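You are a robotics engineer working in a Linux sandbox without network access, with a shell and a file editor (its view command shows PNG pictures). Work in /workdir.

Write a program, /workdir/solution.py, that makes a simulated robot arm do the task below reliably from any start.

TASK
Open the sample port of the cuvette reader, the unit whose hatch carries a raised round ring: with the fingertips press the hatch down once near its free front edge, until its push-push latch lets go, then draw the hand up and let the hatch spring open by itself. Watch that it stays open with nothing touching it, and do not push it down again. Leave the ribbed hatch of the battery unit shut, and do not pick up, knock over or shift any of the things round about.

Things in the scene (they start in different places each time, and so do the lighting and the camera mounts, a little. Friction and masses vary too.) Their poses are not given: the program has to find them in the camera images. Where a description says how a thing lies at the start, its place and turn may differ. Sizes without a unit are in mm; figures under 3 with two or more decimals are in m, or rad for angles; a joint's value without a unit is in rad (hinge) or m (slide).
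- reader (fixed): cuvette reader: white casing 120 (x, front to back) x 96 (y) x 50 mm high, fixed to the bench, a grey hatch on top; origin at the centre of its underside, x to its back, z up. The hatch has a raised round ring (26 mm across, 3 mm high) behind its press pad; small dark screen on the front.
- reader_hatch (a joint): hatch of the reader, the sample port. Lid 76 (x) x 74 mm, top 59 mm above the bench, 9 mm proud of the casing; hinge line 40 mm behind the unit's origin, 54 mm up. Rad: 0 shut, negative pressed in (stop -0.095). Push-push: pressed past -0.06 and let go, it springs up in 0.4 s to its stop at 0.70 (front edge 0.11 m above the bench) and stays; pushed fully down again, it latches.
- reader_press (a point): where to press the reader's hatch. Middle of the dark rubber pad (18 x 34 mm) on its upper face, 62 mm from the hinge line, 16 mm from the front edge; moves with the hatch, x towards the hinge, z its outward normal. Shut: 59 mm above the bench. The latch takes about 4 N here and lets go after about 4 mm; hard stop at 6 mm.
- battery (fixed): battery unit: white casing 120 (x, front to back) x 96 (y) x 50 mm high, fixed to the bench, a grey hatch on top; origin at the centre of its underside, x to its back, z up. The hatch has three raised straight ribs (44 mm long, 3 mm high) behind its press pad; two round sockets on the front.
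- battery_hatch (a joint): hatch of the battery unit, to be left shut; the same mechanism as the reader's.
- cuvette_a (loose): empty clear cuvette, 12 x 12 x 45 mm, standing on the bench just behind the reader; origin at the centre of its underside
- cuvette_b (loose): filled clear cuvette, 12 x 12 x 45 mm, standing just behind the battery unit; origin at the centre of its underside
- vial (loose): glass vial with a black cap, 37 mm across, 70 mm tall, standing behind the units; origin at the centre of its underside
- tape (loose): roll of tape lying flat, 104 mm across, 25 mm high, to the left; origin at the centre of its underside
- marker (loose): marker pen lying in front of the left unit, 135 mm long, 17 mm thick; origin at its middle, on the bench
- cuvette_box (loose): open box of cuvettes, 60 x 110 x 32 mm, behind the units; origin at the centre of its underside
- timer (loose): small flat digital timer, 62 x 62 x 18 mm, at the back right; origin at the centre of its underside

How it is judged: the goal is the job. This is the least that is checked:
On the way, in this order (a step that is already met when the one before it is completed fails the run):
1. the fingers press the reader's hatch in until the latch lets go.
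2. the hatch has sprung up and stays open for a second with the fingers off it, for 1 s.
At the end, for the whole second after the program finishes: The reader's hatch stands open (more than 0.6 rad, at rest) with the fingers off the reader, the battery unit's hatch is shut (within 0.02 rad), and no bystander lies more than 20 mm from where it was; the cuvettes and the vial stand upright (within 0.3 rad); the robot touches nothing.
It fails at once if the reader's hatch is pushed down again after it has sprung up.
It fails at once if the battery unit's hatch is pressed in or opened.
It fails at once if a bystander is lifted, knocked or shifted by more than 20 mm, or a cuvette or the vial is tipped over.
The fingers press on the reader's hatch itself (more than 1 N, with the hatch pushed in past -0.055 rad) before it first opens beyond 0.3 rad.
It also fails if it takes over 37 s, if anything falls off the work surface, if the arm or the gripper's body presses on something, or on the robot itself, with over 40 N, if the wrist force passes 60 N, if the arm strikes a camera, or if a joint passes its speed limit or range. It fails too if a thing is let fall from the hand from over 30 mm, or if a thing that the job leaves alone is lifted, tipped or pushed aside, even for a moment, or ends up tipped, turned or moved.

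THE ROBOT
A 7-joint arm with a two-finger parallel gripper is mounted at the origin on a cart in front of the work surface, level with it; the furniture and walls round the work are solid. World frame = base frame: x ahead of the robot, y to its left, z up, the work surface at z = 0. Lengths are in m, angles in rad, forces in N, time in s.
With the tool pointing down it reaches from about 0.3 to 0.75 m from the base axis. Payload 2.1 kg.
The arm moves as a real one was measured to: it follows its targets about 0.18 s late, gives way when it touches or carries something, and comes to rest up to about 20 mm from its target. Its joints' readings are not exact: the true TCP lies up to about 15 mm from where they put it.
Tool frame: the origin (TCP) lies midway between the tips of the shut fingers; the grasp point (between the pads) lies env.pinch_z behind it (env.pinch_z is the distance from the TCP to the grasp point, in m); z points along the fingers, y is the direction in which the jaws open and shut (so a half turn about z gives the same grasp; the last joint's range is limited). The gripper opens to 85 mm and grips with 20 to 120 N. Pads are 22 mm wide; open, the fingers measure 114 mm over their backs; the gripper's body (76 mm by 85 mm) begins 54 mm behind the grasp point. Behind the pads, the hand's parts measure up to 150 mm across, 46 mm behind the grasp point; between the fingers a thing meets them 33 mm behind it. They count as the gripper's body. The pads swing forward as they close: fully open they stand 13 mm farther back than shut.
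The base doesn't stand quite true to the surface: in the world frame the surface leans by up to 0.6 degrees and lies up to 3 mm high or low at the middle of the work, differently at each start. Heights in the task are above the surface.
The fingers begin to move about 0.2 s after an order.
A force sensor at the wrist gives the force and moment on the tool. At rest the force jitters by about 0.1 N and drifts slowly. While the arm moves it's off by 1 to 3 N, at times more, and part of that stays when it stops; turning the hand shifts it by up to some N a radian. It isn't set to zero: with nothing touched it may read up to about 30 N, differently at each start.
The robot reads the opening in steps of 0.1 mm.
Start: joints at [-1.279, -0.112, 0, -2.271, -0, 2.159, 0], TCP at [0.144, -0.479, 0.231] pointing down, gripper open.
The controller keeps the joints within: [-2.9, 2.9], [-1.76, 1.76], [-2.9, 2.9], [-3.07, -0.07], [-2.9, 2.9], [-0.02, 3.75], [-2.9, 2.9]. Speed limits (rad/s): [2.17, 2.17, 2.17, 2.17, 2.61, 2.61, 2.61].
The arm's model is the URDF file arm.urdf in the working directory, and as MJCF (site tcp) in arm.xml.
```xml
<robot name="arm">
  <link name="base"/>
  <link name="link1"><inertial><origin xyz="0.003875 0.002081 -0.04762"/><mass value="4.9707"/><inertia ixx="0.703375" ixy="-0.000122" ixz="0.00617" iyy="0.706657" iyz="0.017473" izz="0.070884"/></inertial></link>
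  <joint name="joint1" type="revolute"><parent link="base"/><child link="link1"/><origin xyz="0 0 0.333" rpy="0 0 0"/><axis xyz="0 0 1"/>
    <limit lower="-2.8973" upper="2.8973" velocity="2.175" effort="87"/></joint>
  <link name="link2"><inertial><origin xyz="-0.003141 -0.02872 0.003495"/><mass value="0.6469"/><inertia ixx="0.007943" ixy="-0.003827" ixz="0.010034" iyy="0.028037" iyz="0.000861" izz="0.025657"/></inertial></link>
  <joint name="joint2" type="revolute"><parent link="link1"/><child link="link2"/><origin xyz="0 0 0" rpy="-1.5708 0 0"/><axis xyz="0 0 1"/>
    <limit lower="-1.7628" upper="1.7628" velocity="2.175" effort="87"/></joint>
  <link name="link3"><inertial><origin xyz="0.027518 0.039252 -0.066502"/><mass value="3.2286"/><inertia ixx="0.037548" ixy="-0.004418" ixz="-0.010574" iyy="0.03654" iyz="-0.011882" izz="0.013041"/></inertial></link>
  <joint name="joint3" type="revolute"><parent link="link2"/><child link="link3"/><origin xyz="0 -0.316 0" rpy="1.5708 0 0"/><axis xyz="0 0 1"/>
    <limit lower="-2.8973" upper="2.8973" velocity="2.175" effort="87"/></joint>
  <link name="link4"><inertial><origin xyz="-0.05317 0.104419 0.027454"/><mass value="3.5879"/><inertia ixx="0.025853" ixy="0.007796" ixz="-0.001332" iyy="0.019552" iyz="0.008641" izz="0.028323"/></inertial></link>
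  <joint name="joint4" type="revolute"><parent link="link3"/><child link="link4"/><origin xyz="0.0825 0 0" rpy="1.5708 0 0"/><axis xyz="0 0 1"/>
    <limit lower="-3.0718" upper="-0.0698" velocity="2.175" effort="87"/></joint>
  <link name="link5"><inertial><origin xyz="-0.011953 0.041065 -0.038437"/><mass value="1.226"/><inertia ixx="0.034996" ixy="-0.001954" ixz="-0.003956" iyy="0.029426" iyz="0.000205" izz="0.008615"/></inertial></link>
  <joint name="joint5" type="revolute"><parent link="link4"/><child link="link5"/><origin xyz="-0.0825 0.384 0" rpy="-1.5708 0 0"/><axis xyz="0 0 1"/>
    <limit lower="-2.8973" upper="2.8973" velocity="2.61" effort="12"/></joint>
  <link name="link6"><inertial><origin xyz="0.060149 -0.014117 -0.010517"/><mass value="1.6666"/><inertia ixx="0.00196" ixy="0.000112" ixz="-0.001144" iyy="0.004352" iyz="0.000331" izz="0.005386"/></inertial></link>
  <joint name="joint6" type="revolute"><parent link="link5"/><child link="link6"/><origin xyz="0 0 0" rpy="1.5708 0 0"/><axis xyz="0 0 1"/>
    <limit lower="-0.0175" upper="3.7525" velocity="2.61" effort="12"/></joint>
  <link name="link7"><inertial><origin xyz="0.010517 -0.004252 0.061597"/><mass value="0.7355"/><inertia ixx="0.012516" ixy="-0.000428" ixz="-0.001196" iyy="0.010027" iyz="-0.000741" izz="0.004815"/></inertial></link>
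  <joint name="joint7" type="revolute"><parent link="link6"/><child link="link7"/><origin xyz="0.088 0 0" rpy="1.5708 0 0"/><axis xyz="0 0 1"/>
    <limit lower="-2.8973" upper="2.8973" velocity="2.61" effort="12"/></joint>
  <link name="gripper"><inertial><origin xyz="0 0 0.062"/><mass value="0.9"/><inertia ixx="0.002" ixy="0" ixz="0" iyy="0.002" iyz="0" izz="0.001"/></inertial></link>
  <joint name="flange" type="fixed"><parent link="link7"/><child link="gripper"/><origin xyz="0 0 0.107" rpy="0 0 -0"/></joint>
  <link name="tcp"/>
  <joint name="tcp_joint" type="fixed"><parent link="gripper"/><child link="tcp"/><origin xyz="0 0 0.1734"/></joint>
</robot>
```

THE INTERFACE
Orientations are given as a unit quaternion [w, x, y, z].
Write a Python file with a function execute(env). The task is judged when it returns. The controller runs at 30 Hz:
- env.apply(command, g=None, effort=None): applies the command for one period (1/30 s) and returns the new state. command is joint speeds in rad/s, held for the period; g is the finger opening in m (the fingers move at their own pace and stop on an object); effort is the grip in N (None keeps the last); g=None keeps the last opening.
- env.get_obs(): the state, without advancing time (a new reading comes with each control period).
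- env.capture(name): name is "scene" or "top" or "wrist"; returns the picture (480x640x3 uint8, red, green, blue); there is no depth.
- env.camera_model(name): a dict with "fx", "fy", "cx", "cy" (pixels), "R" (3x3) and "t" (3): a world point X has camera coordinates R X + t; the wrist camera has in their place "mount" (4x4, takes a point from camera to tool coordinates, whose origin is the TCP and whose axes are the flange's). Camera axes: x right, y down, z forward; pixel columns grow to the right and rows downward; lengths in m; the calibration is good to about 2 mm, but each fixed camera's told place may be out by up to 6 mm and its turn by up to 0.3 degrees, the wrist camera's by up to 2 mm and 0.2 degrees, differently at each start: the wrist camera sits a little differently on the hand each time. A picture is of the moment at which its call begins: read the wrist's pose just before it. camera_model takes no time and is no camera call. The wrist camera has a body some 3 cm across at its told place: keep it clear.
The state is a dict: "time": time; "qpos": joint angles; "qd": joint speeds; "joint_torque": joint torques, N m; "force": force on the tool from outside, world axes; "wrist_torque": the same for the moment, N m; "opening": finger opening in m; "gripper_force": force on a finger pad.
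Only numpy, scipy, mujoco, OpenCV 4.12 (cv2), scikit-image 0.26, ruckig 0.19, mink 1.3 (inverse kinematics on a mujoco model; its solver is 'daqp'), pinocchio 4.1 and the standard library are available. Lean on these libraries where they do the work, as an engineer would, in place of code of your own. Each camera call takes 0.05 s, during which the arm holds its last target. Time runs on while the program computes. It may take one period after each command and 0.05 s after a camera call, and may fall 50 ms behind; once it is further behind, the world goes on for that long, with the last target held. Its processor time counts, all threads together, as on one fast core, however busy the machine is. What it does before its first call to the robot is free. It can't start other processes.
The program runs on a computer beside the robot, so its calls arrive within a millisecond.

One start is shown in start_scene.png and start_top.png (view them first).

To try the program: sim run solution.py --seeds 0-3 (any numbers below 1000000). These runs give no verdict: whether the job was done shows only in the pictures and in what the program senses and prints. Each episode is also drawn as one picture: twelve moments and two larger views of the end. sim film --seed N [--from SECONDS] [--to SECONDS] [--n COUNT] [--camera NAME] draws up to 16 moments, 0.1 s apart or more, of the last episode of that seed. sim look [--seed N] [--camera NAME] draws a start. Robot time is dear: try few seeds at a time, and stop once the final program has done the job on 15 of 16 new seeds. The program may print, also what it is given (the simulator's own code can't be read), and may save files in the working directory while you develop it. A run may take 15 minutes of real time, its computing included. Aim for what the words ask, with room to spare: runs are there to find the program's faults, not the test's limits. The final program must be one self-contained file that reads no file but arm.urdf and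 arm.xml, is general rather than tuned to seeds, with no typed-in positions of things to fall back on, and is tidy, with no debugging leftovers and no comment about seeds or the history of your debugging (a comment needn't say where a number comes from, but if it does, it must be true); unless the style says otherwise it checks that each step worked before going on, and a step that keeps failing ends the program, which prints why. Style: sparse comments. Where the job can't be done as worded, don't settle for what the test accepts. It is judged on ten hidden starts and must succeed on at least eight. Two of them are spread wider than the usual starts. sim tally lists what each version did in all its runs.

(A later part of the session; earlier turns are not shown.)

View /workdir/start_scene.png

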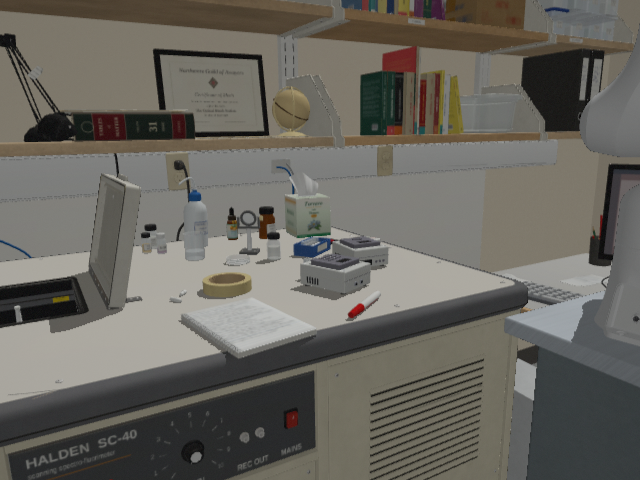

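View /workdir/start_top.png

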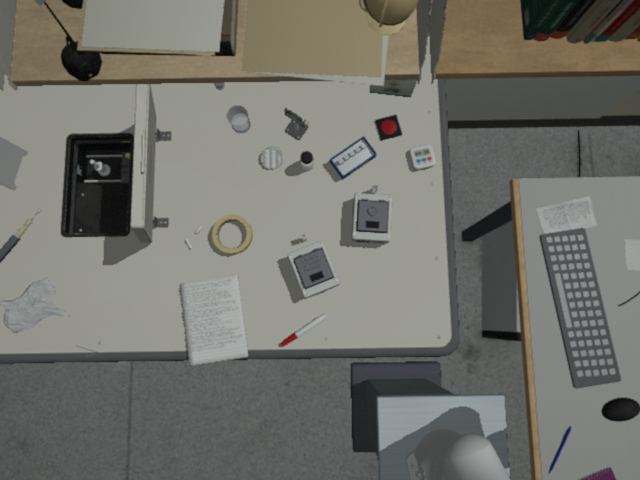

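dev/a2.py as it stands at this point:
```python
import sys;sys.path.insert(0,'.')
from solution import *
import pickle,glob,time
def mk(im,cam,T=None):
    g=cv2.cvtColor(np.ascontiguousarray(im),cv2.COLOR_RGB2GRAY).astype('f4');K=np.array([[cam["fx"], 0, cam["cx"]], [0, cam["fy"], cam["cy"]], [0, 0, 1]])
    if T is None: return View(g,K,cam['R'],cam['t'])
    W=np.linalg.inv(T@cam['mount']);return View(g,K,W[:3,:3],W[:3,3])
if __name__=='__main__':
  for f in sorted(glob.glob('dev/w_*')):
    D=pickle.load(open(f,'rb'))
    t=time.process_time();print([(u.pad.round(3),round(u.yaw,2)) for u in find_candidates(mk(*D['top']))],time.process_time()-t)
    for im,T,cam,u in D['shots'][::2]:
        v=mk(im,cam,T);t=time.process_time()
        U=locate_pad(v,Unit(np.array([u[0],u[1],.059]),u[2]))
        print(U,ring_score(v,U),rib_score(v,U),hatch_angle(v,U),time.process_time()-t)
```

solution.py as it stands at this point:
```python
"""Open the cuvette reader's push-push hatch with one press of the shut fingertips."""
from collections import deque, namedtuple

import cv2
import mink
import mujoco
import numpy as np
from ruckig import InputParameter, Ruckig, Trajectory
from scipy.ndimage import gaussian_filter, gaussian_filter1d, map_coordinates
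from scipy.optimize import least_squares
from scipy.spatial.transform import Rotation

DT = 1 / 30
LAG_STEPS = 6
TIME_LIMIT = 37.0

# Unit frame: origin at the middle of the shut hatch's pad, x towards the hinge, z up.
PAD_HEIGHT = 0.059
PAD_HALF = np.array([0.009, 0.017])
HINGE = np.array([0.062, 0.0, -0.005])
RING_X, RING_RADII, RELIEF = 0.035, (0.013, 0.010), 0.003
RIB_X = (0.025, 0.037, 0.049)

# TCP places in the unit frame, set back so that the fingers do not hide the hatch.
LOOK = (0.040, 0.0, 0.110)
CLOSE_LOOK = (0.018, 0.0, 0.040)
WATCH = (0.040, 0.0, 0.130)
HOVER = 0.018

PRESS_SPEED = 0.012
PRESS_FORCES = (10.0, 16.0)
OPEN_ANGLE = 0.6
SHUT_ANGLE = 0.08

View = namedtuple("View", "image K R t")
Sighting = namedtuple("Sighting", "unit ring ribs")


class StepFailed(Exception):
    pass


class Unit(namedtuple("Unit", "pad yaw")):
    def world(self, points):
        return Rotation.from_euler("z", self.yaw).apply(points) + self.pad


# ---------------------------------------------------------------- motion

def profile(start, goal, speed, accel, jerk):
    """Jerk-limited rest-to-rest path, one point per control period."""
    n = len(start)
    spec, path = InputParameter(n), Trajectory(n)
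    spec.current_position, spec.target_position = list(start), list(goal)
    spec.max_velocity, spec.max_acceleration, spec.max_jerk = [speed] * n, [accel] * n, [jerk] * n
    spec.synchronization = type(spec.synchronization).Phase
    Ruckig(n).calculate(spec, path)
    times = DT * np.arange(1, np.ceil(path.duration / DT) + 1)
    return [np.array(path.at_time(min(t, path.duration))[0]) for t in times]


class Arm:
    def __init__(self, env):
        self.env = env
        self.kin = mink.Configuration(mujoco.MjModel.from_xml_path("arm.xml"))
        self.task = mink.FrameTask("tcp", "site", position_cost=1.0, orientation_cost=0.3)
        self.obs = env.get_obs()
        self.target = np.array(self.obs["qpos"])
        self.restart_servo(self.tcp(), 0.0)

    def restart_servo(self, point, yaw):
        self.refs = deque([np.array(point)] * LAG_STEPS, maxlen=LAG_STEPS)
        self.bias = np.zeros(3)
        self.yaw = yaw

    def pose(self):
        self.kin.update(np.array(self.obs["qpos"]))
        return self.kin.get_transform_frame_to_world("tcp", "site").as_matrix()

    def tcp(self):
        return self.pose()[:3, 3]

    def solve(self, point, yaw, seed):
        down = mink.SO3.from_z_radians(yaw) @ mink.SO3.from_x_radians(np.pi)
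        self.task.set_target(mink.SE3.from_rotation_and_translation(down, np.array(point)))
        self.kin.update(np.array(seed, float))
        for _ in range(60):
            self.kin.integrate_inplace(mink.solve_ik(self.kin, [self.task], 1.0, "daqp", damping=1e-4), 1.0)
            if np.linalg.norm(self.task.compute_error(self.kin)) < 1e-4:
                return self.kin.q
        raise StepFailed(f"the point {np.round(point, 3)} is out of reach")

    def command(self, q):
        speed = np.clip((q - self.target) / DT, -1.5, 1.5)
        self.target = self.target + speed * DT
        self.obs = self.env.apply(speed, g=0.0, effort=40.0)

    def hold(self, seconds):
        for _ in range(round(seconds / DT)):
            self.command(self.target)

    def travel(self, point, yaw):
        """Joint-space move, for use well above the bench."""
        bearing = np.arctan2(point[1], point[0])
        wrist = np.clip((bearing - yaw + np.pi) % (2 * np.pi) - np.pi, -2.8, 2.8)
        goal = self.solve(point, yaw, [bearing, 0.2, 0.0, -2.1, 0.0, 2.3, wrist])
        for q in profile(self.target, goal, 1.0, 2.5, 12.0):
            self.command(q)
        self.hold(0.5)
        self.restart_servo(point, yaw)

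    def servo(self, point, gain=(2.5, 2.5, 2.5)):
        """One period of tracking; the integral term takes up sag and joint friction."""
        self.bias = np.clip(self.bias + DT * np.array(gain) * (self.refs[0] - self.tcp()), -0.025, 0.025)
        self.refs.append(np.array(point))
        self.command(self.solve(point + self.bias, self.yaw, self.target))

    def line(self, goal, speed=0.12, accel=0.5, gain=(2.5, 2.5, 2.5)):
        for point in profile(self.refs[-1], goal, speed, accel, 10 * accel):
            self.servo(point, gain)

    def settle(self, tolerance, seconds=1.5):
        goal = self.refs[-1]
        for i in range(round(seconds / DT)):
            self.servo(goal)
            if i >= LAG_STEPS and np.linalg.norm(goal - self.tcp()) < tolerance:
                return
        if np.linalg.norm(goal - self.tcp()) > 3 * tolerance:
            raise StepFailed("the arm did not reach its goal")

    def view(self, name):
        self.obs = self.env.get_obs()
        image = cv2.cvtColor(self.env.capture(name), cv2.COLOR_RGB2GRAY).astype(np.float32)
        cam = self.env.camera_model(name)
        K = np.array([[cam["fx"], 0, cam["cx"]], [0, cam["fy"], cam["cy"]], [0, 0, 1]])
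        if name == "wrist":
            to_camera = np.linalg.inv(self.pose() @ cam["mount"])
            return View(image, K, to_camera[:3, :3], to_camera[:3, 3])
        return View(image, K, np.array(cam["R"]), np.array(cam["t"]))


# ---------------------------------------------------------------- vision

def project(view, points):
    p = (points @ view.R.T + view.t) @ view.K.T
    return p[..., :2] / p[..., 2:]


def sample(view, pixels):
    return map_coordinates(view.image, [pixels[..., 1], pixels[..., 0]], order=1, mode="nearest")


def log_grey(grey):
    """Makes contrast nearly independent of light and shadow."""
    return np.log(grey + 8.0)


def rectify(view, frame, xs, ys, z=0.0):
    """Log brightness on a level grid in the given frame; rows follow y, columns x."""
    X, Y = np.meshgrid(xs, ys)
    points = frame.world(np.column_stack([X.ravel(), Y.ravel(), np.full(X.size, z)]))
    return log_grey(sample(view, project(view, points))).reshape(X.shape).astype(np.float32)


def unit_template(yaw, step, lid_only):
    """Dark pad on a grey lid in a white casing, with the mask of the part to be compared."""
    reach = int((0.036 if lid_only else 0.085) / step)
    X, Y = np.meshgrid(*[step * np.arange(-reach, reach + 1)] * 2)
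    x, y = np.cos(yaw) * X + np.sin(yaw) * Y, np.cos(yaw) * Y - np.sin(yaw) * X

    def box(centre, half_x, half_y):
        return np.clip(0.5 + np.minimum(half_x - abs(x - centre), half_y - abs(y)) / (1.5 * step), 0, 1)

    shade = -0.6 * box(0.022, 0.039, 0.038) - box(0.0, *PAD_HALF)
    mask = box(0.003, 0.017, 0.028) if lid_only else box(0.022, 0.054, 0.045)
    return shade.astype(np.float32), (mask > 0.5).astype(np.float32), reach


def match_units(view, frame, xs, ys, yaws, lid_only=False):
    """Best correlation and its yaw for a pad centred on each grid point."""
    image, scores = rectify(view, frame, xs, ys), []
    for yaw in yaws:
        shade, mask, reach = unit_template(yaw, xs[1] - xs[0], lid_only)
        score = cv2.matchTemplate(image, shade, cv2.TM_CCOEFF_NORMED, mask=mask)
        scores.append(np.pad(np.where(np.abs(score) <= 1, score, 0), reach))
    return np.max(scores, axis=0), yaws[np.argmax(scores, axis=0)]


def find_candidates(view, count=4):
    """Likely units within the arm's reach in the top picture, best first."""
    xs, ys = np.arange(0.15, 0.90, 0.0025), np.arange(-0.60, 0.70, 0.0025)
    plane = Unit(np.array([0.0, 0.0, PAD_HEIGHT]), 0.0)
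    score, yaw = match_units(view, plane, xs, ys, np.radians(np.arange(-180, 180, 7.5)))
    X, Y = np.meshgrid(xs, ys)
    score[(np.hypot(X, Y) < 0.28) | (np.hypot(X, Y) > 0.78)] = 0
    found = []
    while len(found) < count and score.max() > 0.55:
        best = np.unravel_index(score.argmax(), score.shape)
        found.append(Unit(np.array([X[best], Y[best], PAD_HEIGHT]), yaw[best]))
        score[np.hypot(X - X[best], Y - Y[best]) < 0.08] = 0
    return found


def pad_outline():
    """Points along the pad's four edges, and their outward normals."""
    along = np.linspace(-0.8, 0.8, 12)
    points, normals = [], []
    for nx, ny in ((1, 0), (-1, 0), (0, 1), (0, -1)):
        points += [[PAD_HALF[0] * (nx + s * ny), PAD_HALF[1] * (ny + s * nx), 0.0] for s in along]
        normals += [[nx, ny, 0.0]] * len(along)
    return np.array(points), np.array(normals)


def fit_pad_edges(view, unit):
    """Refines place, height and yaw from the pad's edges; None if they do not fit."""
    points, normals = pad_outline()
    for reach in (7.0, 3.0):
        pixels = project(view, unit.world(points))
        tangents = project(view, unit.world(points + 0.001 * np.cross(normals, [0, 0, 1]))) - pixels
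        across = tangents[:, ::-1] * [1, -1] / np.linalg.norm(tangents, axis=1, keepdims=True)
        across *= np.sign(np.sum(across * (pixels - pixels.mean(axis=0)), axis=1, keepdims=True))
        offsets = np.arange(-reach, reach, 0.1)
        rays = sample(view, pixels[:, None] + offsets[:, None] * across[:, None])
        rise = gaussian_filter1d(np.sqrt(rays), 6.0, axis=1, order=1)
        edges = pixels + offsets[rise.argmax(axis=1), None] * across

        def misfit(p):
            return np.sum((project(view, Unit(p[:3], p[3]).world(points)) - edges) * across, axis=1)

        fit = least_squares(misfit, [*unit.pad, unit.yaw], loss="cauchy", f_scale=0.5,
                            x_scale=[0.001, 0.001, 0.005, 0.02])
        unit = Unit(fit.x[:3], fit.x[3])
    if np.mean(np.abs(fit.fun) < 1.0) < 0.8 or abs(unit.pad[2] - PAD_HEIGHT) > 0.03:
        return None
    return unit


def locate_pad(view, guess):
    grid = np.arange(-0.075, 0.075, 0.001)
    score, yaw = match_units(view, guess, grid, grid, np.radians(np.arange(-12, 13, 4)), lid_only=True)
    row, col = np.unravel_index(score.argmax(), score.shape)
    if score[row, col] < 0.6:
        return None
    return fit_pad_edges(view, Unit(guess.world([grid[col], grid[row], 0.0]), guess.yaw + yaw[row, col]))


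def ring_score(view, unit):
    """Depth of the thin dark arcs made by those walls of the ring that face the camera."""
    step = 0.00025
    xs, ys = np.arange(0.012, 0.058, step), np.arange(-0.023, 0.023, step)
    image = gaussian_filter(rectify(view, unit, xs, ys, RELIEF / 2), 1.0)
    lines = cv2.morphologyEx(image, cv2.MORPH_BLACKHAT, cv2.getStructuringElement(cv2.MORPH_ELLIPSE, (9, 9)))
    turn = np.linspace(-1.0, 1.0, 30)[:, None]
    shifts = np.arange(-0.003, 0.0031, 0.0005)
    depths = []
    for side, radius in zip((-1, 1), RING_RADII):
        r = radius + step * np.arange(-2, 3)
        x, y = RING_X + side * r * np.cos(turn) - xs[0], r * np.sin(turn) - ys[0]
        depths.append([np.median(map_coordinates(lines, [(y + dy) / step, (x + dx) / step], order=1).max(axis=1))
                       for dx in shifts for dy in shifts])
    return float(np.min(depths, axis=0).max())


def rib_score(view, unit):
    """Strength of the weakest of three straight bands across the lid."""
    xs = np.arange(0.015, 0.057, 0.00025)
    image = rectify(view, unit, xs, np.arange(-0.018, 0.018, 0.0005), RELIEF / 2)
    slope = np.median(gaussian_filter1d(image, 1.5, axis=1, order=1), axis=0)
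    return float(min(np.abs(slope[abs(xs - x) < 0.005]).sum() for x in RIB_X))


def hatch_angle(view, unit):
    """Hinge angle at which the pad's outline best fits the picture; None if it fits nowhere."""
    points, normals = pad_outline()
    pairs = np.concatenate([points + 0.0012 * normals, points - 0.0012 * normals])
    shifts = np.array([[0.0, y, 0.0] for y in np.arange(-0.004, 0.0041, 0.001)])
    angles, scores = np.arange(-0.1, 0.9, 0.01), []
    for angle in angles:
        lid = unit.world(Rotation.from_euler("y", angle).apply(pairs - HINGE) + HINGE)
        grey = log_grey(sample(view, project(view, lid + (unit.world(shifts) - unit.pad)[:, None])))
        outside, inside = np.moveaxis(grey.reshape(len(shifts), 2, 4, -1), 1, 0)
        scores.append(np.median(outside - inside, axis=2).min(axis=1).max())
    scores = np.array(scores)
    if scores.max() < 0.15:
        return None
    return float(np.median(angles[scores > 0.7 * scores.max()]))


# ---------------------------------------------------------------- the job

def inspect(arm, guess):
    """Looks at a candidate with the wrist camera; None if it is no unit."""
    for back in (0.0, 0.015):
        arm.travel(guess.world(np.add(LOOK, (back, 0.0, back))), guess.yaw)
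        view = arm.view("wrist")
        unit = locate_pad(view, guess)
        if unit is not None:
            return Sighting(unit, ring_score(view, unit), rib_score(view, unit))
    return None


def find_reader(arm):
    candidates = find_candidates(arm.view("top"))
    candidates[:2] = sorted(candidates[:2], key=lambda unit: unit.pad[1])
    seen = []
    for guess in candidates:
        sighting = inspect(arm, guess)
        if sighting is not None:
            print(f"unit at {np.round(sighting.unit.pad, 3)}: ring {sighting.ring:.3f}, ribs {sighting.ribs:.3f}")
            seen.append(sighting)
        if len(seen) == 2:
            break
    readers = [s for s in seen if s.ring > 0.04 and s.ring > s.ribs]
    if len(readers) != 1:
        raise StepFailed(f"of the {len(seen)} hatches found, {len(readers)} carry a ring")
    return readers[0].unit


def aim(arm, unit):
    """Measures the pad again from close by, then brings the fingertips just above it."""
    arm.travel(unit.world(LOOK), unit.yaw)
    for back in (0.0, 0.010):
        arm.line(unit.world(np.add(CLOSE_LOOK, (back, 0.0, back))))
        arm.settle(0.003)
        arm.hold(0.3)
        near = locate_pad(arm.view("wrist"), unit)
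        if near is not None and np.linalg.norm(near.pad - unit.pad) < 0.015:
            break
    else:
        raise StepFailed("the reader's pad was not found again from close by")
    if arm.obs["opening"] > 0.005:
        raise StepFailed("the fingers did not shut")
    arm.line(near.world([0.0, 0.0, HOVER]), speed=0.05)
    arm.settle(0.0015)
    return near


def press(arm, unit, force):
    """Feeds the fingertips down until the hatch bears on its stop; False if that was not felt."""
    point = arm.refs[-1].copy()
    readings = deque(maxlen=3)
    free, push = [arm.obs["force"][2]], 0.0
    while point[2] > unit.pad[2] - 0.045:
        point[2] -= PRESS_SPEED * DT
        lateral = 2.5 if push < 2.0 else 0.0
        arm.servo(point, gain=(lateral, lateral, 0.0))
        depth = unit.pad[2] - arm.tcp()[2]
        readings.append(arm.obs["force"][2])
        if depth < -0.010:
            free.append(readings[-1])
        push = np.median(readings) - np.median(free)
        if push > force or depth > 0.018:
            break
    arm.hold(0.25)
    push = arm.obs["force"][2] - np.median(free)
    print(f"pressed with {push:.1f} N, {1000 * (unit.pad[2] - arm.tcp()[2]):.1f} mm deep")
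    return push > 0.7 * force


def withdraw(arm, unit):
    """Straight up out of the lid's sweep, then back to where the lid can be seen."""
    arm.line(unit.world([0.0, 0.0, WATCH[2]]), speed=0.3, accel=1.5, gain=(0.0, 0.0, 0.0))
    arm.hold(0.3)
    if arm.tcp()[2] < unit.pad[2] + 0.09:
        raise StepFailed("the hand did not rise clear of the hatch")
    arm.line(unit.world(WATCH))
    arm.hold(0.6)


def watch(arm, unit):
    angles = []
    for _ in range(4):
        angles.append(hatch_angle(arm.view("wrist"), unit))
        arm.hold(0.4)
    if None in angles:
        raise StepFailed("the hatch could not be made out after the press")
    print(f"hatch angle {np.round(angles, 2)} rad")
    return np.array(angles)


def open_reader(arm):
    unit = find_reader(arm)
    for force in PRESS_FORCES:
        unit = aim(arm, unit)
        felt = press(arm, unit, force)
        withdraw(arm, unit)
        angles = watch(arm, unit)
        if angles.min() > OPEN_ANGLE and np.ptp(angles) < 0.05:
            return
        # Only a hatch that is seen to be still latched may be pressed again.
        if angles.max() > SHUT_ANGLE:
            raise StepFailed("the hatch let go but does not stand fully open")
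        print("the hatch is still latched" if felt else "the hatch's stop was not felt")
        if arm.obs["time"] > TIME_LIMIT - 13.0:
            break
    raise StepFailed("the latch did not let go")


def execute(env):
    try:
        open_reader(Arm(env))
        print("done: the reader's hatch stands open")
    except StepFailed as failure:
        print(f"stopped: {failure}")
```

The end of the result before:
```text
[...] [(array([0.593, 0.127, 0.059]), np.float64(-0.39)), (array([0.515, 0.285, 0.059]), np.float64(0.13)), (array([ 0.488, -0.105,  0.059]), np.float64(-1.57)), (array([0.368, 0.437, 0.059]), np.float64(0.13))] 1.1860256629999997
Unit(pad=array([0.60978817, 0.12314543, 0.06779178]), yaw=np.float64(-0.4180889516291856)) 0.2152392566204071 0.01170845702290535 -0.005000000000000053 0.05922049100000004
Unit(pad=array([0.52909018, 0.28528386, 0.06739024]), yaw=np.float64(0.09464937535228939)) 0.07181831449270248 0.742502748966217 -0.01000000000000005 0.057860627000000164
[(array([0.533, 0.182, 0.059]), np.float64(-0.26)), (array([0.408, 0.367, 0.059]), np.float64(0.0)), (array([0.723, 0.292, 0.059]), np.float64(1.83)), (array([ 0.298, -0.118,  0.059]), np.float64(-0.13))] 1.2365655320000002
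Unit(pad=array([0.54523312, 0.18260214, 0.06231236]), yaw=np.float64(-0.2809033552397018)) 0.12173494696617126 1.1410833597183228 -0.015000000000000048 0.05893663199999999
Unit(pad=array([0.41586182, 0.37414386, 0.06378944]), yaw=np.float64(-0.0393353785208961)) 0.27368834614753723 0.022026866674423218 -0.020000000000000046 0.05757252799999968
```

```bash
cd /workdir; cat > dev/wrap.txt <<'E'

_execute = execute
def execute(env):
    import pickle, time
    log, shots = [], []
    class E:
        def __getattr__(s, k): return getattr(env, k)
        def apply(s, *a, **k):
            o = env.apply(*a, **k); log.append(o); return o
        def capture(s, n):
            o = env.get_obs(); im = env.capture(n); shots.append((n, o, im, env.camera_model(n))); return im
    try: _execute(E())
    finally: pickle.dump((log, shots), open('/workdir/dev/r_%d.pkl' % int(time.time()*1000), 'wb'))
E
cat > dev/a3.py <<'E'
import sys;sys.path.insert(0,'.')
from solution import *
import pickle,glob
kin=mink.Configuration(mujoco.MjModel.from_xml_path("arm.xml"))
def fk(q): kin.update(q);return kin.get_transform_frame_to_world("tcp","site").as_matrix()
R=[]
for f in sorted(glob.glob('dev/r_*'))[-int(sys.argv[1]):]:
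    log,shots=pickle.load(open(f,'rb'))
    P=np.array([fk(o['qpos'])[:3,3] for o in log]);k=P[:,2].argmin()
    if len(sys.argv)>2:
      for i in range(k-96,k+24,3): print(round(log[i]['time'],2),((P[i]-P[k])*1000).round(1),(log[i]['force']-log[k-96]['force']).round(1),fk(log[i]['qpos'])[:2,2].round(3))
      print()
    R.append(np.hstack([cv2.resize((255*(shots[i][2]/255)**.6).astype('u1'),(480,360)) for i in (1,2,3,-1)]))
cv2.imwrite('dev/m.png',np.vstack(R)[...,::-1])
E
cat solution.py dev/wrap.txt > dev/logged.py; sim run dev/logged.py --seeds 0-1; python3 dev/a3.py 2 v
```

View /workdir/dev/m.png

```text
seed 0: ran (20.51 s, 0.88 s of it while the program computed)
  peaks (forces smoothed over 0.04 s; joint_speed as a share of its limit): {'wrist_N': 11.76, 'joint_speed': 0.49}
  printed:
    unit at [0.511 0.045 0.067]: ring 0.049, ribs 0.018
    unit at [0.609 0.244 0.069]: ring 0.036, ribs 0.283
    pressed with 10.7 N, 7.1 mm deep
    hatch angle [0.71 0.71 0.71 0.71] rad
    done: the reader's hatch stands open
seed 1: ran (19.33 s, 0.97 s of it while the program computed)
  peaks (forces smoothed over 0.04 s; joint_speed as a share of its limit): {'wrist_N': 11.66, 'joint_speed': 0.49}
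  printed:
    unit at [0.427 0.022 0.066]: ring 0.051, ribs 0.491
    unit at [0.483 0.341 0.067]: ring 0.119, ribs 0.008
    pressed with 10.6 N, 7.3 mm deep
    hatch angle [0.72 0.72 0.72 0.72] rad
    done: the reader's hatch stands open
seed 0 drawn, picture: /workdir/pics/film_6_0.png
seed 1 drawn, picture: /workdir/pics/film_6_1.png
2 run
10.63 [-0.4 -0.4 21. ] [0. 0. 0.] [-0.008 -0.003]
10.73 [-0.3 -0.3 19.6] [-0.3 -0.1  0.2] [-0.008 -0.003]
10.83 [-0.3 -0.3 18.1] [-0.4  0.3  0.3] [-0.008 -0.003]
10.93 [-0.3 -0.2 16.7] [-0.2  0.   0.5] [-0.008 -0.003]
11.03 [-0.2 -0.2 15.4] [-0.3  0.   0.6] [-0.008 -0.003]
11.13 [-0.1 -0.1 14.2] [-0.2  0.2  0.4] [-0.008 -0.003]
11.23 [-0.1 -0.1 13. ] [-0.3  0.   0.5] [-0.008 -0.003]
11.33 [-0.  -0.1 11.7] [-0.3  0.3  0.3] [-0.008 -0.003]
11.43 [ 0.  -0.  10.5] [-0.5 -0.1  0.2] [-0.008 -0.003]
11.53 [ 0.  -0.   9.3] [-0.1 -0.4  0.4] [-0.008 -0.003]
11.63 [0.1 0.  8. ] [-0.4 -0.   0.4] [-0.008 -0.003]
11.73 [0.1 0.1 6.8] [-0.2 -0.2  0.2] [-0.008 -0.003]
11.83 [0.2 0.1 5.6] [-1.6 -0.6  4.1] [-0.008 -0.003]
11.93 [0.2 0.1 5.7] [-1.8 -0.9  3.6] [-0.008 -0.003]
12.03 [0.2 0.1 5.7] [-1.6 -1.   3.6] [-0.008 -0.003]
12.13 [0.2 0.1 5.6] [-2.  -1.   3.5] [-0.008 -0.003]
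12.23 [0.2 0.1 5.6] [-2.  -0.9  4.2] [-0.008 -0.003]
12.33 [0.1 0.1 5.5] [-1.9 -1.1  4.9] [-0.008 -0.003]
12.43 [0.1 0.1 5.4] [-2.1 -1.2  5.2] [-0.008 -0.003]
12.53 [0.1 0.1 5.1] [-2.4 -0.9  5.4] [-0.008 -0.003]
12.63 [0.1 0.  4.3] [-2.6 -0.6  6. ] [-0.008 -0.003]
12.73 [ 0.  -0.   3.2] [-2.8 -0.6  6. ] [-0.009 -0.003]
12.83 [-0. -0.  2.] [-2.7 -0.2  5.4] [-0.009 -0.004]
12.93 [-0.  -0.   0.6] [-2.6  0.1  5.5] [-0.009 -0.004]
13.03 [0.  0.  0.1] [-4.8 -1.1 10.5] [-0.009 -0.003]
13.13 [0.  0.  0.1] [-4.9 -1.4 10.4] [-0.009 -0.003]
13.23 [0.  0.  0.1] [-4.9 -1.4 10. ] [-0.009 -0.003]
13.33 [0.  0.  0.1] [-4.9 -1.2  9.8] [-0.009 -0.004]
13.43 [0.  0.  0.1] [-5.  -1.2 10.1] [-0.009 -0.004]
13.53 [0. 0. 0.] [-5.1 -1.3 10.9] [-0.009 -0.004]
13.63 [ 0. -0.  0.] [-5.2 -1.5 10.8] [-0.009 -0.004]
13.73 [0. 0. 0.] [-5.1 -1.3 11. ] [-0.009 -0.004]
13.83 [0. 0. 0.] [-5.  -1.5 11. ] [-0.009 -0.004]
13.93 [0. 0. 0.] [-5.1 -1.2 11. ] [-0.009 -0.004]
14.03 [0.1 0.1 0.2] [-4.9 -1.2  6.8] [-0.008 -0.003]
14.13 [0.3 0.2 2.3] [-4.3 -1.2  1.8] [-0.008 -0.003]
14.23 [ 2.4  1.6 14.3] [-1.2 -0.9 -0.2] [-0.006 -0.002]
14.33 [ 6.7  4.5 38.4] [-0.7 -0.1 -0.4] [-0.002  0.001]
14.43 [ 9.4  6.3 70.1] [-0.1  1.  -0.2] [0.001 0.003]
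14.53 [ 10.1   6.8 103.7] [-0.7  1.1  0.6] [0.004 0.005]

11.51 [-1.2  0.9 23.1] [0. 0. 0.] [-0.01   0.002]
11.61 [-1.2  0.9 23.1] [-0.1 -0.1  0.2] [-0.01   0.002]
11.71 [-1.2  0.9 23.1] [-0.1  0.   0.3] [-0.01   0.002]
11.81 [-1.1  0.9 23.1] [-0.1  0.   0.2] [-0.01   0.002]
11.91 [-1.   0.8 23.2] [-0.  -0.1  0.4] [-0.01   0.002]
12.01 [-0.8  0.6 23.2] [ 0.1 -0.2 -0.1] [-0.009  0.002]
12.11 [-0.6  0.5 22.8] [ 0.1 -0.1  0.2] [-0.008  0.002]
12.21 [-0.4  0.3 21.9] [-0.2 -0.2  0.4] [-0.008  0.002]
12.31 [-0.3  0.2 20.6] [-0.1  0.1  0.2] [-0.008  0.002]
12.41 [-0.3  0.1 19.2] [-0.5  0.4  0. ] [-0.008  0.002]
12.51 [-0.2  0.  17.9] [ 0.   0.6 -0. ] [-0.009  0.002]
12.61 [-0.2 -0.  16.6] [-0.   0.4  0.3] [-0.009  0.002]
12.71 [-0.1 -0.  15.4] [ 0.1 -0.1  0.3] [-0.009  0.002]
12.81 [-0.1 -0.  14.3] [0.2 0.6 0.2] [-0.009  0.002]
12.91 [-0.  -0.  13.2] [ 0.1 -0.1  0. ] [-0.009  0.002]
13.01 [ 0. -0. 12.] [ 0.3 -0.3  0.3] [-0.009  0.002]
13.11 [ 0.1 -0.  10.8] [0.2 0.3 0.1] [-0.009  0.002]
13.21 [ 0.1 -0.   9.6] [ 0.2 -0.   0.3] [-0.009  0.002]
13.31 [ 0.1 -0.   8.4] [ 0.2 -0.   0. ] [-0.009  0.002]
13.41 [ 0.2 -0.   7.3] [-0.  -0.   0.1] [-0.009  0.002]
13.51 [ 0.2 -0.   6.1] [-0.1  0.4  0.2] [-0.009  0.002]
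13.61 [ 0.2 -0.   5.4] [-1.5  0.6  3.7] [-0.009  0.002]
13.71 [ 0.2 -0.   5.4] [-1.4  0.3  3.8] [-0.009  0.002]
13.81 [ 0.2 -0.   5.4] [-1.8  0.4  4.2] [-0.009  0.002]
13.91 [ 0.2 -0.   5.3] [-1.9  0.5  5.3] [-0.008  0.002]
14.01 [ 0.1 -0.   5.2] [-2.   0.7  5.3] [-0.008  0.002]
14.11 [ 0.1 -0.   4.9] [-1.7  0.9  5.4] [-0.007  0.002]
14.21 [ 0.1 -0.   4.6] [-1.5  1.   5.6] [-0.006  0.002]
14.31 [ 0.  -0.   4.1] [-1.7  1.3  5.6] [-0.005  0.002]
14.41 [-0.  -0.   3.3] [-1.7  1.5  5.6] [-0.004  0.003]
14.51 [-0.  -0.   2.3] [-1.7  2.   6. ] [-0.004  0.003]
14.61 [-0.1 -0.   1. ] [-1.7  1.8  5.5] [-0.004  0.003]
14.71 [0. 0. 0.] [-4.7  2.  11. ] [-0.004  0.003]
14.81 [-0.  0.  0.] [-4.2  2.1 10.8] [-0.004  0.003]
14.91 [-0.  0.  0.] [-4.4  2.  10.6] [-0.004  0.003]
15.01 [0. 0. 0.] [-4.5  2.  10.8] [-0.004  0.003]
15.11 [0. 0. 0.] [-4.2  2.1 10.6] [-0.004  0.003]
15.21 [0. 0. 0.] [-4.3  1.9 10.3] [-0.004  0.003]
15.31 [0.2 0.  0.7] [-3.7  1.8  3.4] [-0.003  0.003]
15.41 [ 0.4 -0.   6.6] [-0.6 -1.   0.8] [-0.003  0.003]
```

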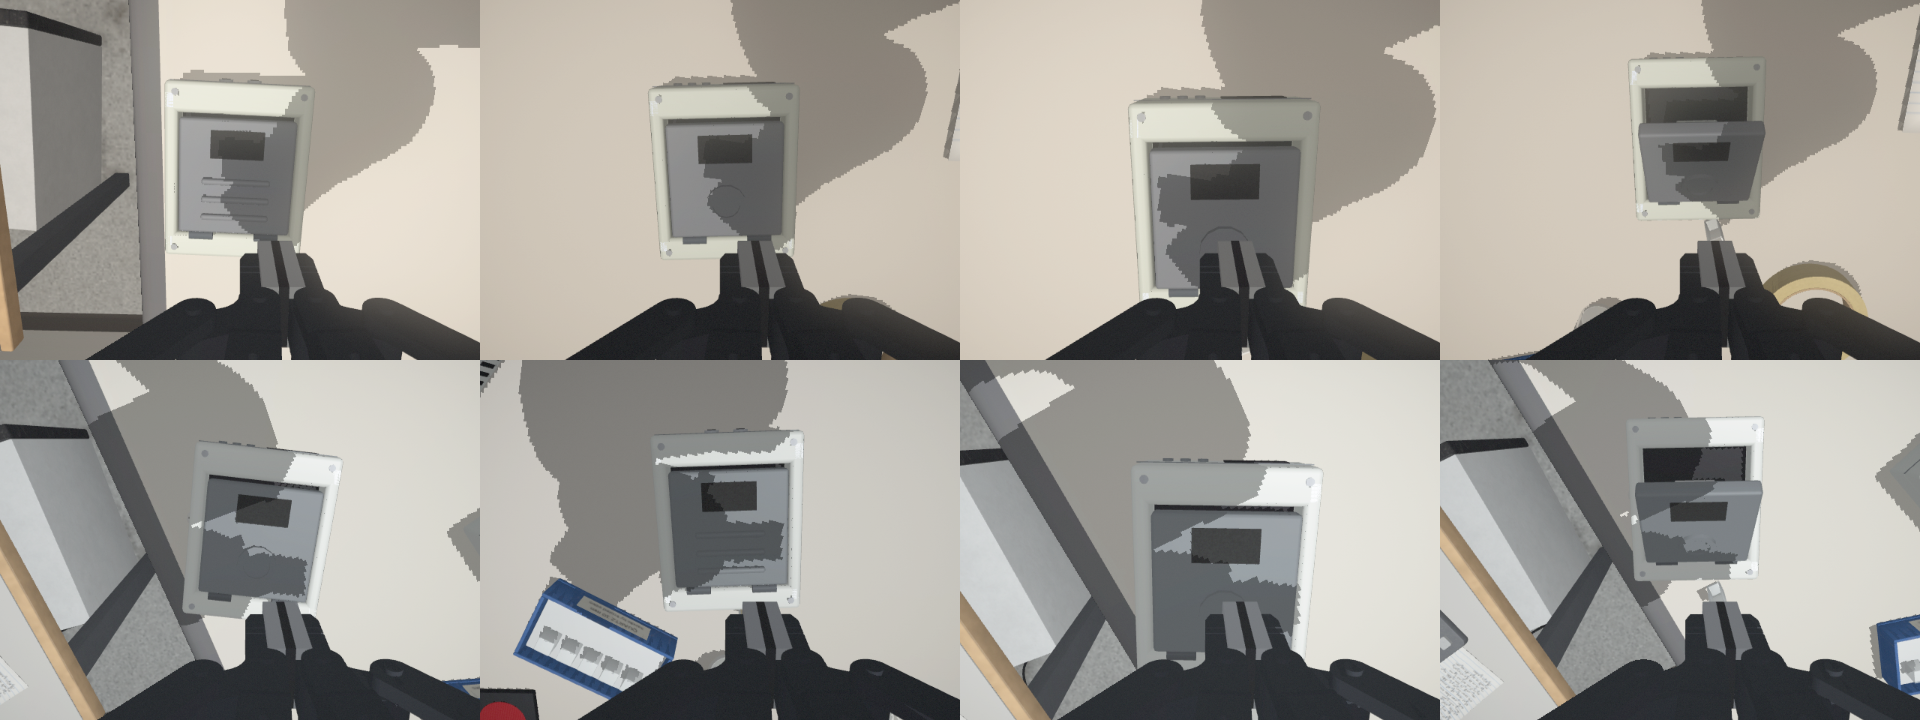

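```bash
cd /workdir; cat > dev/a4.py <<'E'
import sys;sys.path.insert(0,'.');sys.path.insert(0,'dev')
from a2 import *
kin=mink.Configuration(mujoco.MjModel.from_xml_path("arm.xml"))
def fk(q): kin.update(q);return kin.get_transform_frame_to_world("tcp","site").as_matrix()
V=[]
for f in sorted(glob.glob('dev/w_*')):
    for im,T,cam,u in pickle.load(open(f,'rb'))['shots'][::2]: V.append((mk(im,cam,T),Unit(np.array([u[0],u[1],.059]),u[2])))
for f in sorted(glob.glob('dev/r_*')):
    log,shots=pickle.load(open(f,'rb'))
    for n,o,im,cam in shots[1:3]:
        T=fk(o['qpos']);a=np.arctan2(T[1,0],T[0,0]);p=T[:3,3]-0.04*np.array([np.cos(a),np.sin(a),0]);p[2]=.059
        V.append((mk(im,cam,T),Unit(p,a)))
R=[]
if __name__=='__main__':
  for v,g in V:
    U=locate_pad(v,g)
    if U is None: print('none');continue
    print(round(ring_score(v,U),3),round(rib_score(v,U),3))
    P=rectify(v,U,np.arange(0.01,0.062,0.00016),np.arange(-.026,.026,.00016),.0015)
    R.append(np.clip(128+(P-np.median(P))*350,0,255).astype('u1'))
  R=R[-24:]
  while len(R)%6:R.append(R[0]*0)
  cv2.imwrite('dev/m.png',np.vstack([np.hstack(R[i:i+6]) for i in range(0,len(R),6)]))
E
python3 dev/a4.py; sim film --seed 0 --from 13.6 --to 15.1 --n 16
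```

View /workdir/dev/m.png

```text
0.093 0.966
0.235 0.017
0.215 0.012
0.072 0.743
0.122 1.141
0.274 0.022
0.051 0.492
0.119 0.008
0.049 0.017
0.034 0.283
picture: /workdir/pics/part_0_0.png
```

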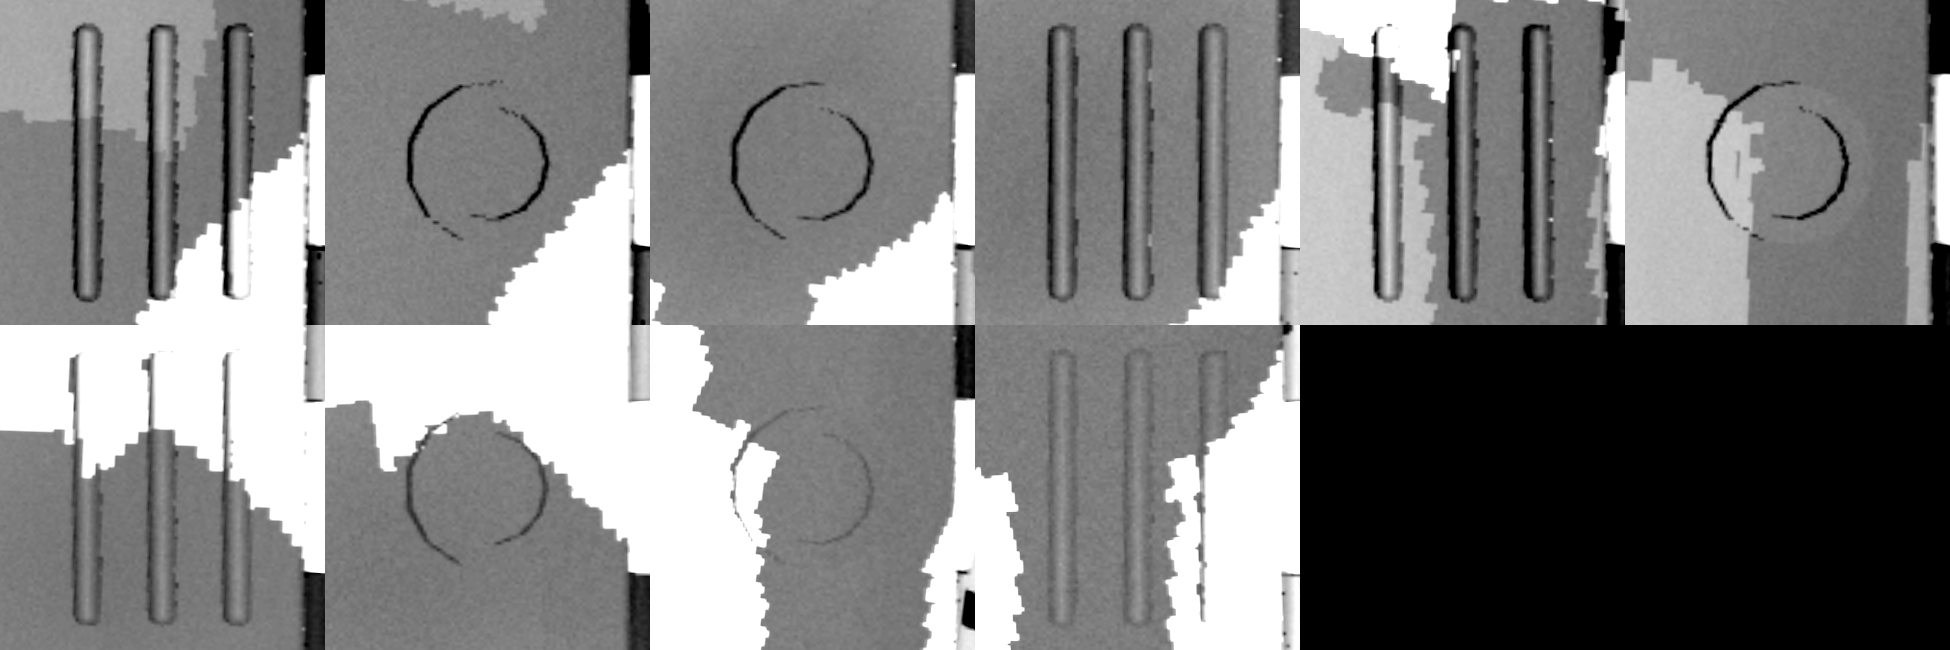

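```bash
cd /workdir; python3 - <<'E'
s=open('solution.py').read()
a=s.index('def inspect(');b=s.index('def aim(')
s=s[:a]+'''def survey(arm, candidates, place):
    """Looks at the candidates with the wrist camera until two hatches have been seen."""
    seen = []
    for guess in candidates:
        arm.travel(guess.world(place), guess.yaw)
        view = arm.view("wrist")
        unit = locate_pad(view, guess)
        if unit is not None:
            seen.append(Sighting(unit, ring_score(view, unit), rib_score(view, unit)))
            print(f"hatch at {np.round(unit.pad, 3)}: ring {seen[-1].ring:.3f}, ribs {seen[-1].ribs:.3f}")
        if len(seen) == 2:
            break
    return seen


def find_reader(arm):
    candidates = find_candidates(arm.view("top"))
    candidates[:2] = sorted(candidates[:2], key=lambda unit: unit.pad[1])
    for place in (LOOK, SECOND_LOOK):
        seen = survey(arm, candidates, place)
        # Light scales both scores alike, so their ratio decides; a lone hatch needs a plain ring.
        floor = 0.01 if len(seen) == 2 else 0.04
        readers = [s.unit for s in seen if s.ring > max(floor, 0.6 * s.ribs)]
        if len(readers) == 1:
            return readers[0]
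    raise StepFailed(f"of the {len(seen)} hatches found, {len(readers)} carry a ring")


'''+s[b:]
s=s.replace("CLOSE_LOOK = (","SECOND_LOOK = (0.030, 0.035, 0.140)\nCLOSE_LOOK = (")
s=s.replace("PRESS_FORCES = (10.0, 16.0)","PRESS_FORCES = (12.0, 18.0)")
s=s.replace("def find_candidates(view, count=4)","def find_candidates(view, count=3)")
s=s.replace("import InputParameter, Ruckig, Trajectory","import InputParameter, Ruckig, Synchronization, Trajectory").replace("type(spec.synchronization).Phase","Synchronization.Phase")
open('solution.py','w').write(s)
E
rm pics/look_*; for s in $(seq 100 129); do sim look --seed $s --camera top >/dev/null; done
cat > dev/a5.py <<'E'
import sys;sys.path.insert(0,'.');sys.path.insert(0,'dev')
from a2 import *
cam=pickle.load(open(glob.glob('dev/s_*')[0],'rb'))['top'][1]
for f in sorted(glob.glob('pics/look_*')):
    view=mk(cv2.imread(f)[...,::-1],cam)
    xs, ys = np.arange(0.15, 0.90, 0.0025), np.arange(-0.60, 0.70, 0.0025)
    score, yaw = match_units(view, Unit(np.array([0.0, 0.0, PAD_HEIGHT]), 0.0), xs, ys, np.radians(np.arange(-180, 180, 7.5)))
    X, Y = np.meshgrid(xs, ys);score[(np.hypot(X, Y) < 0.28) | (np.hypot(X, Y) > 0.78)] = 0
    o=''
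    for k in range(3):
        b=np.unravel_index(score.argmax(), score.shape);o+='| %.2f (%.2f %.2f r%.2f %4.0f) '%(score[b],X[b],Y[b],np.hypot(X[b],Y[b]),np.degrees(yaw[b]))
        score[np.hypot(X - X[b], Y - Y[b]) < 0.08] = 0
    print(f,o)
E
python3 dev/a5.py
```

View /workdir/pics/part_0_0.png

```text
pics/look_10.png | 0.88 (0.58 0.17 r0.61   -7) | 0.86 (0.52 0.35 r0.63   22) | 0.66 (0.36 0.42 r0.55   22) 
pics/look_11.png | 0.91 (0.54 0.37 r0.66  -22) | 0.90 (0.48 0.17 r0.51    0) | 0.61 (0.30 -0.10 r0.32    0) 
pics/look_12.png | 0.92 (0.50 0.20 r0.53  -15) | 0.90 (0.48 0.06 r0.49  -15) | 0.64 (0.34 -0.17 r0.38 -180) 
pics/look_13.png | 0.90 (0.49 0.15 r0.51    7) | 0.89 (0.49 0.29 r0.57    0) | 0.65 (0.35 0.40 r0.53   15) 
pics/look_14.png | 0.88 (0.50 0.28 r0.57   15) | 0.85 (0.63 0.07 r0.63  -38) | 0.63 (0.32 -0.17 r0.36 -180) 
pics/look_15.png | 0.85 (0.45 0.06 r0.45  -22) | 0.83 (0.50 0.41 r0.65  -22) | 0.65 (0.52 -0.10 r0.53  -90) 
pics/look_16.png | 0.89 (0.59 0.34 r0.68   -7) | 0.88 (0.59 0.03 r0.59  -15) | 0.68 (0.36 0.42 r0.55   30) 
pics/look_17.png | 0.86 (0.49 0.19 r0.53   30) | 0.83 (0.50 0.03 r0.50    7) | 0.66 (0.36 0.41 r0.55 -165) 
pics/look_18.png | 0.89 (0.44 0.29 r0.53    7) | 0.89 (0.56 0.04 r0.56  -15) | 0.66 (0.48 -0.11 r0.49  -90) 
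pics/look_19.png | 0.87 (0.56 0.35 r0.66  -30) | 0.83 (0.48 0.00 r0.48  -15) | 0.67 (0.72 0.29 r0.78  128) 
pics/look_20.png | 0.89 (0.55 0.23 r0.60   -7) | 0.87 (0.55 0.03 r0.55   22) | 0.67 (0.29 -0.13 r0.31 -180) 
pics/look_21.png | 0.90 (0.47 0.26 r0.53   30) | 0.85 (0.52 0.05 r0.52   30) | 0.68 (0.34 0.38 r0.51    0) 
pics/look_22.png | 0.93 (0.52 0.25 r0.58   -7) | 0.90 (0.48 0.07 r0.49  -22) | 0.69 (0.62 0.25 r0.67   -7) 
pics/look_23.png | 0.89 (0.50 0.39 r0.63  -38) | 0.88 (0.48 0.05 r0.48   -7) | 0.64 (0.33 -0.09 r0.34   -7) 
pics/look_24.png | 0.84 (0.54 0.04 r0.54  -15) | 0.82 (0.62 0.22 r0.66    7) | 0.66 (0.50 -0.10 r0.51  -90) 
pics/look_25.png | 0.89 (0.47 0.07 r0.47  -15) | 0.88 (0.51 0.34 r0.61    0) | 0.69 (0.70 0.31 r0.77  112) 
pics/look_26.png | 0.86 (0.41 0.45 r0.61    7) | 0.83 (0.46 0.04 r0.46    7) | 0.66 (0.30 -0.08 r0.31   -7) 
pics/look_27.png | 0.94 (0.39 0.33 r0.51   22) | 0.88 (0.58 0.02 r0.58   38) | 0.62 (0.29 0.41 r0.50 -180) 
pics/look_28.png | 0.90 (0.47 0.30 r0.56   15) | 0.89 (0.60 0.09 r0.61   -7) | 0.66 (0.32 0.45 r0.55    0) 
pics/look_29.png | 0.90 (0.52 0.09 r0.53    7) | 0.89 (0.43 0.41 r0.60   30) | 0.64 (0.50 -0.08 r0.50  -90) 
pics/look_30.png | 0.82 (0.59 0.36 r0.69    7) | 0.78 (0.59 0.03 r0.59   22) | 0.61 (0.34 -0.08 r0.35   -7) 
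pics/look_31.png | 0.93 (0.47 0.33 r0.57   -7) | 0.93 (0.50 0.13 r0.52   -7) | 0.64 (0.48 -0.06 r0.48  -90) 
pics/look_32.png | 0.88 (0.58 0.25 r0.63   -7) | 0.87 (0.50 0.11 r0.52  -15) | 0.65 (0.51 -0.08 r0.52  -90) 
pics/look_33.png | 0.83 (0.57 0.02 r0.57   -7) | 0.83 (0.51 0.30 r0.59   -7) | 0.66 (0.49 -0.01 r0.49  -90) 
pics/look_34.png | 0.85 (0.47 0.26 r0.53   15) | 0.85 (0.50 0.08 r0.51  -22) | 0.68 (0.71 0.31 r0.77  112) 
pics/look_35.png | 0.87 (0.47 0.30 r0.55   -7) | 0.85 (0.63 0.09 r0.63  -30) | 0.66 (0.33 -0.13 r0.35   -7) 
pics/look_36.png | 0.86 (0.38 0.34 r0.51   15) | 0.86 (0.49 0.08 r0.49   22) | 0.67 (0.49 0.45 r0.67   38) 
pics/look_37.png | 0.89 (0.44 0.39 r0.59   22) | 0.87 (0.56 0.02 r0.56   22) | 0.62 (0.33 -0.16 r0.36 -180) 
pics/look_38.png | 0.91 (0.52 0.39 r0.65    7) | 0.88 (0.63 0.09 r0.63   15) | 0.66 (0.36 0.44 r0.57   22) 
pics/look_39.png | 0.86 (0.57 0.29 r0.64    7) | 0.85 (0.55 0.06 r0.55  -15) | 0.67 (0.32 0.37 r0.49    0)
```

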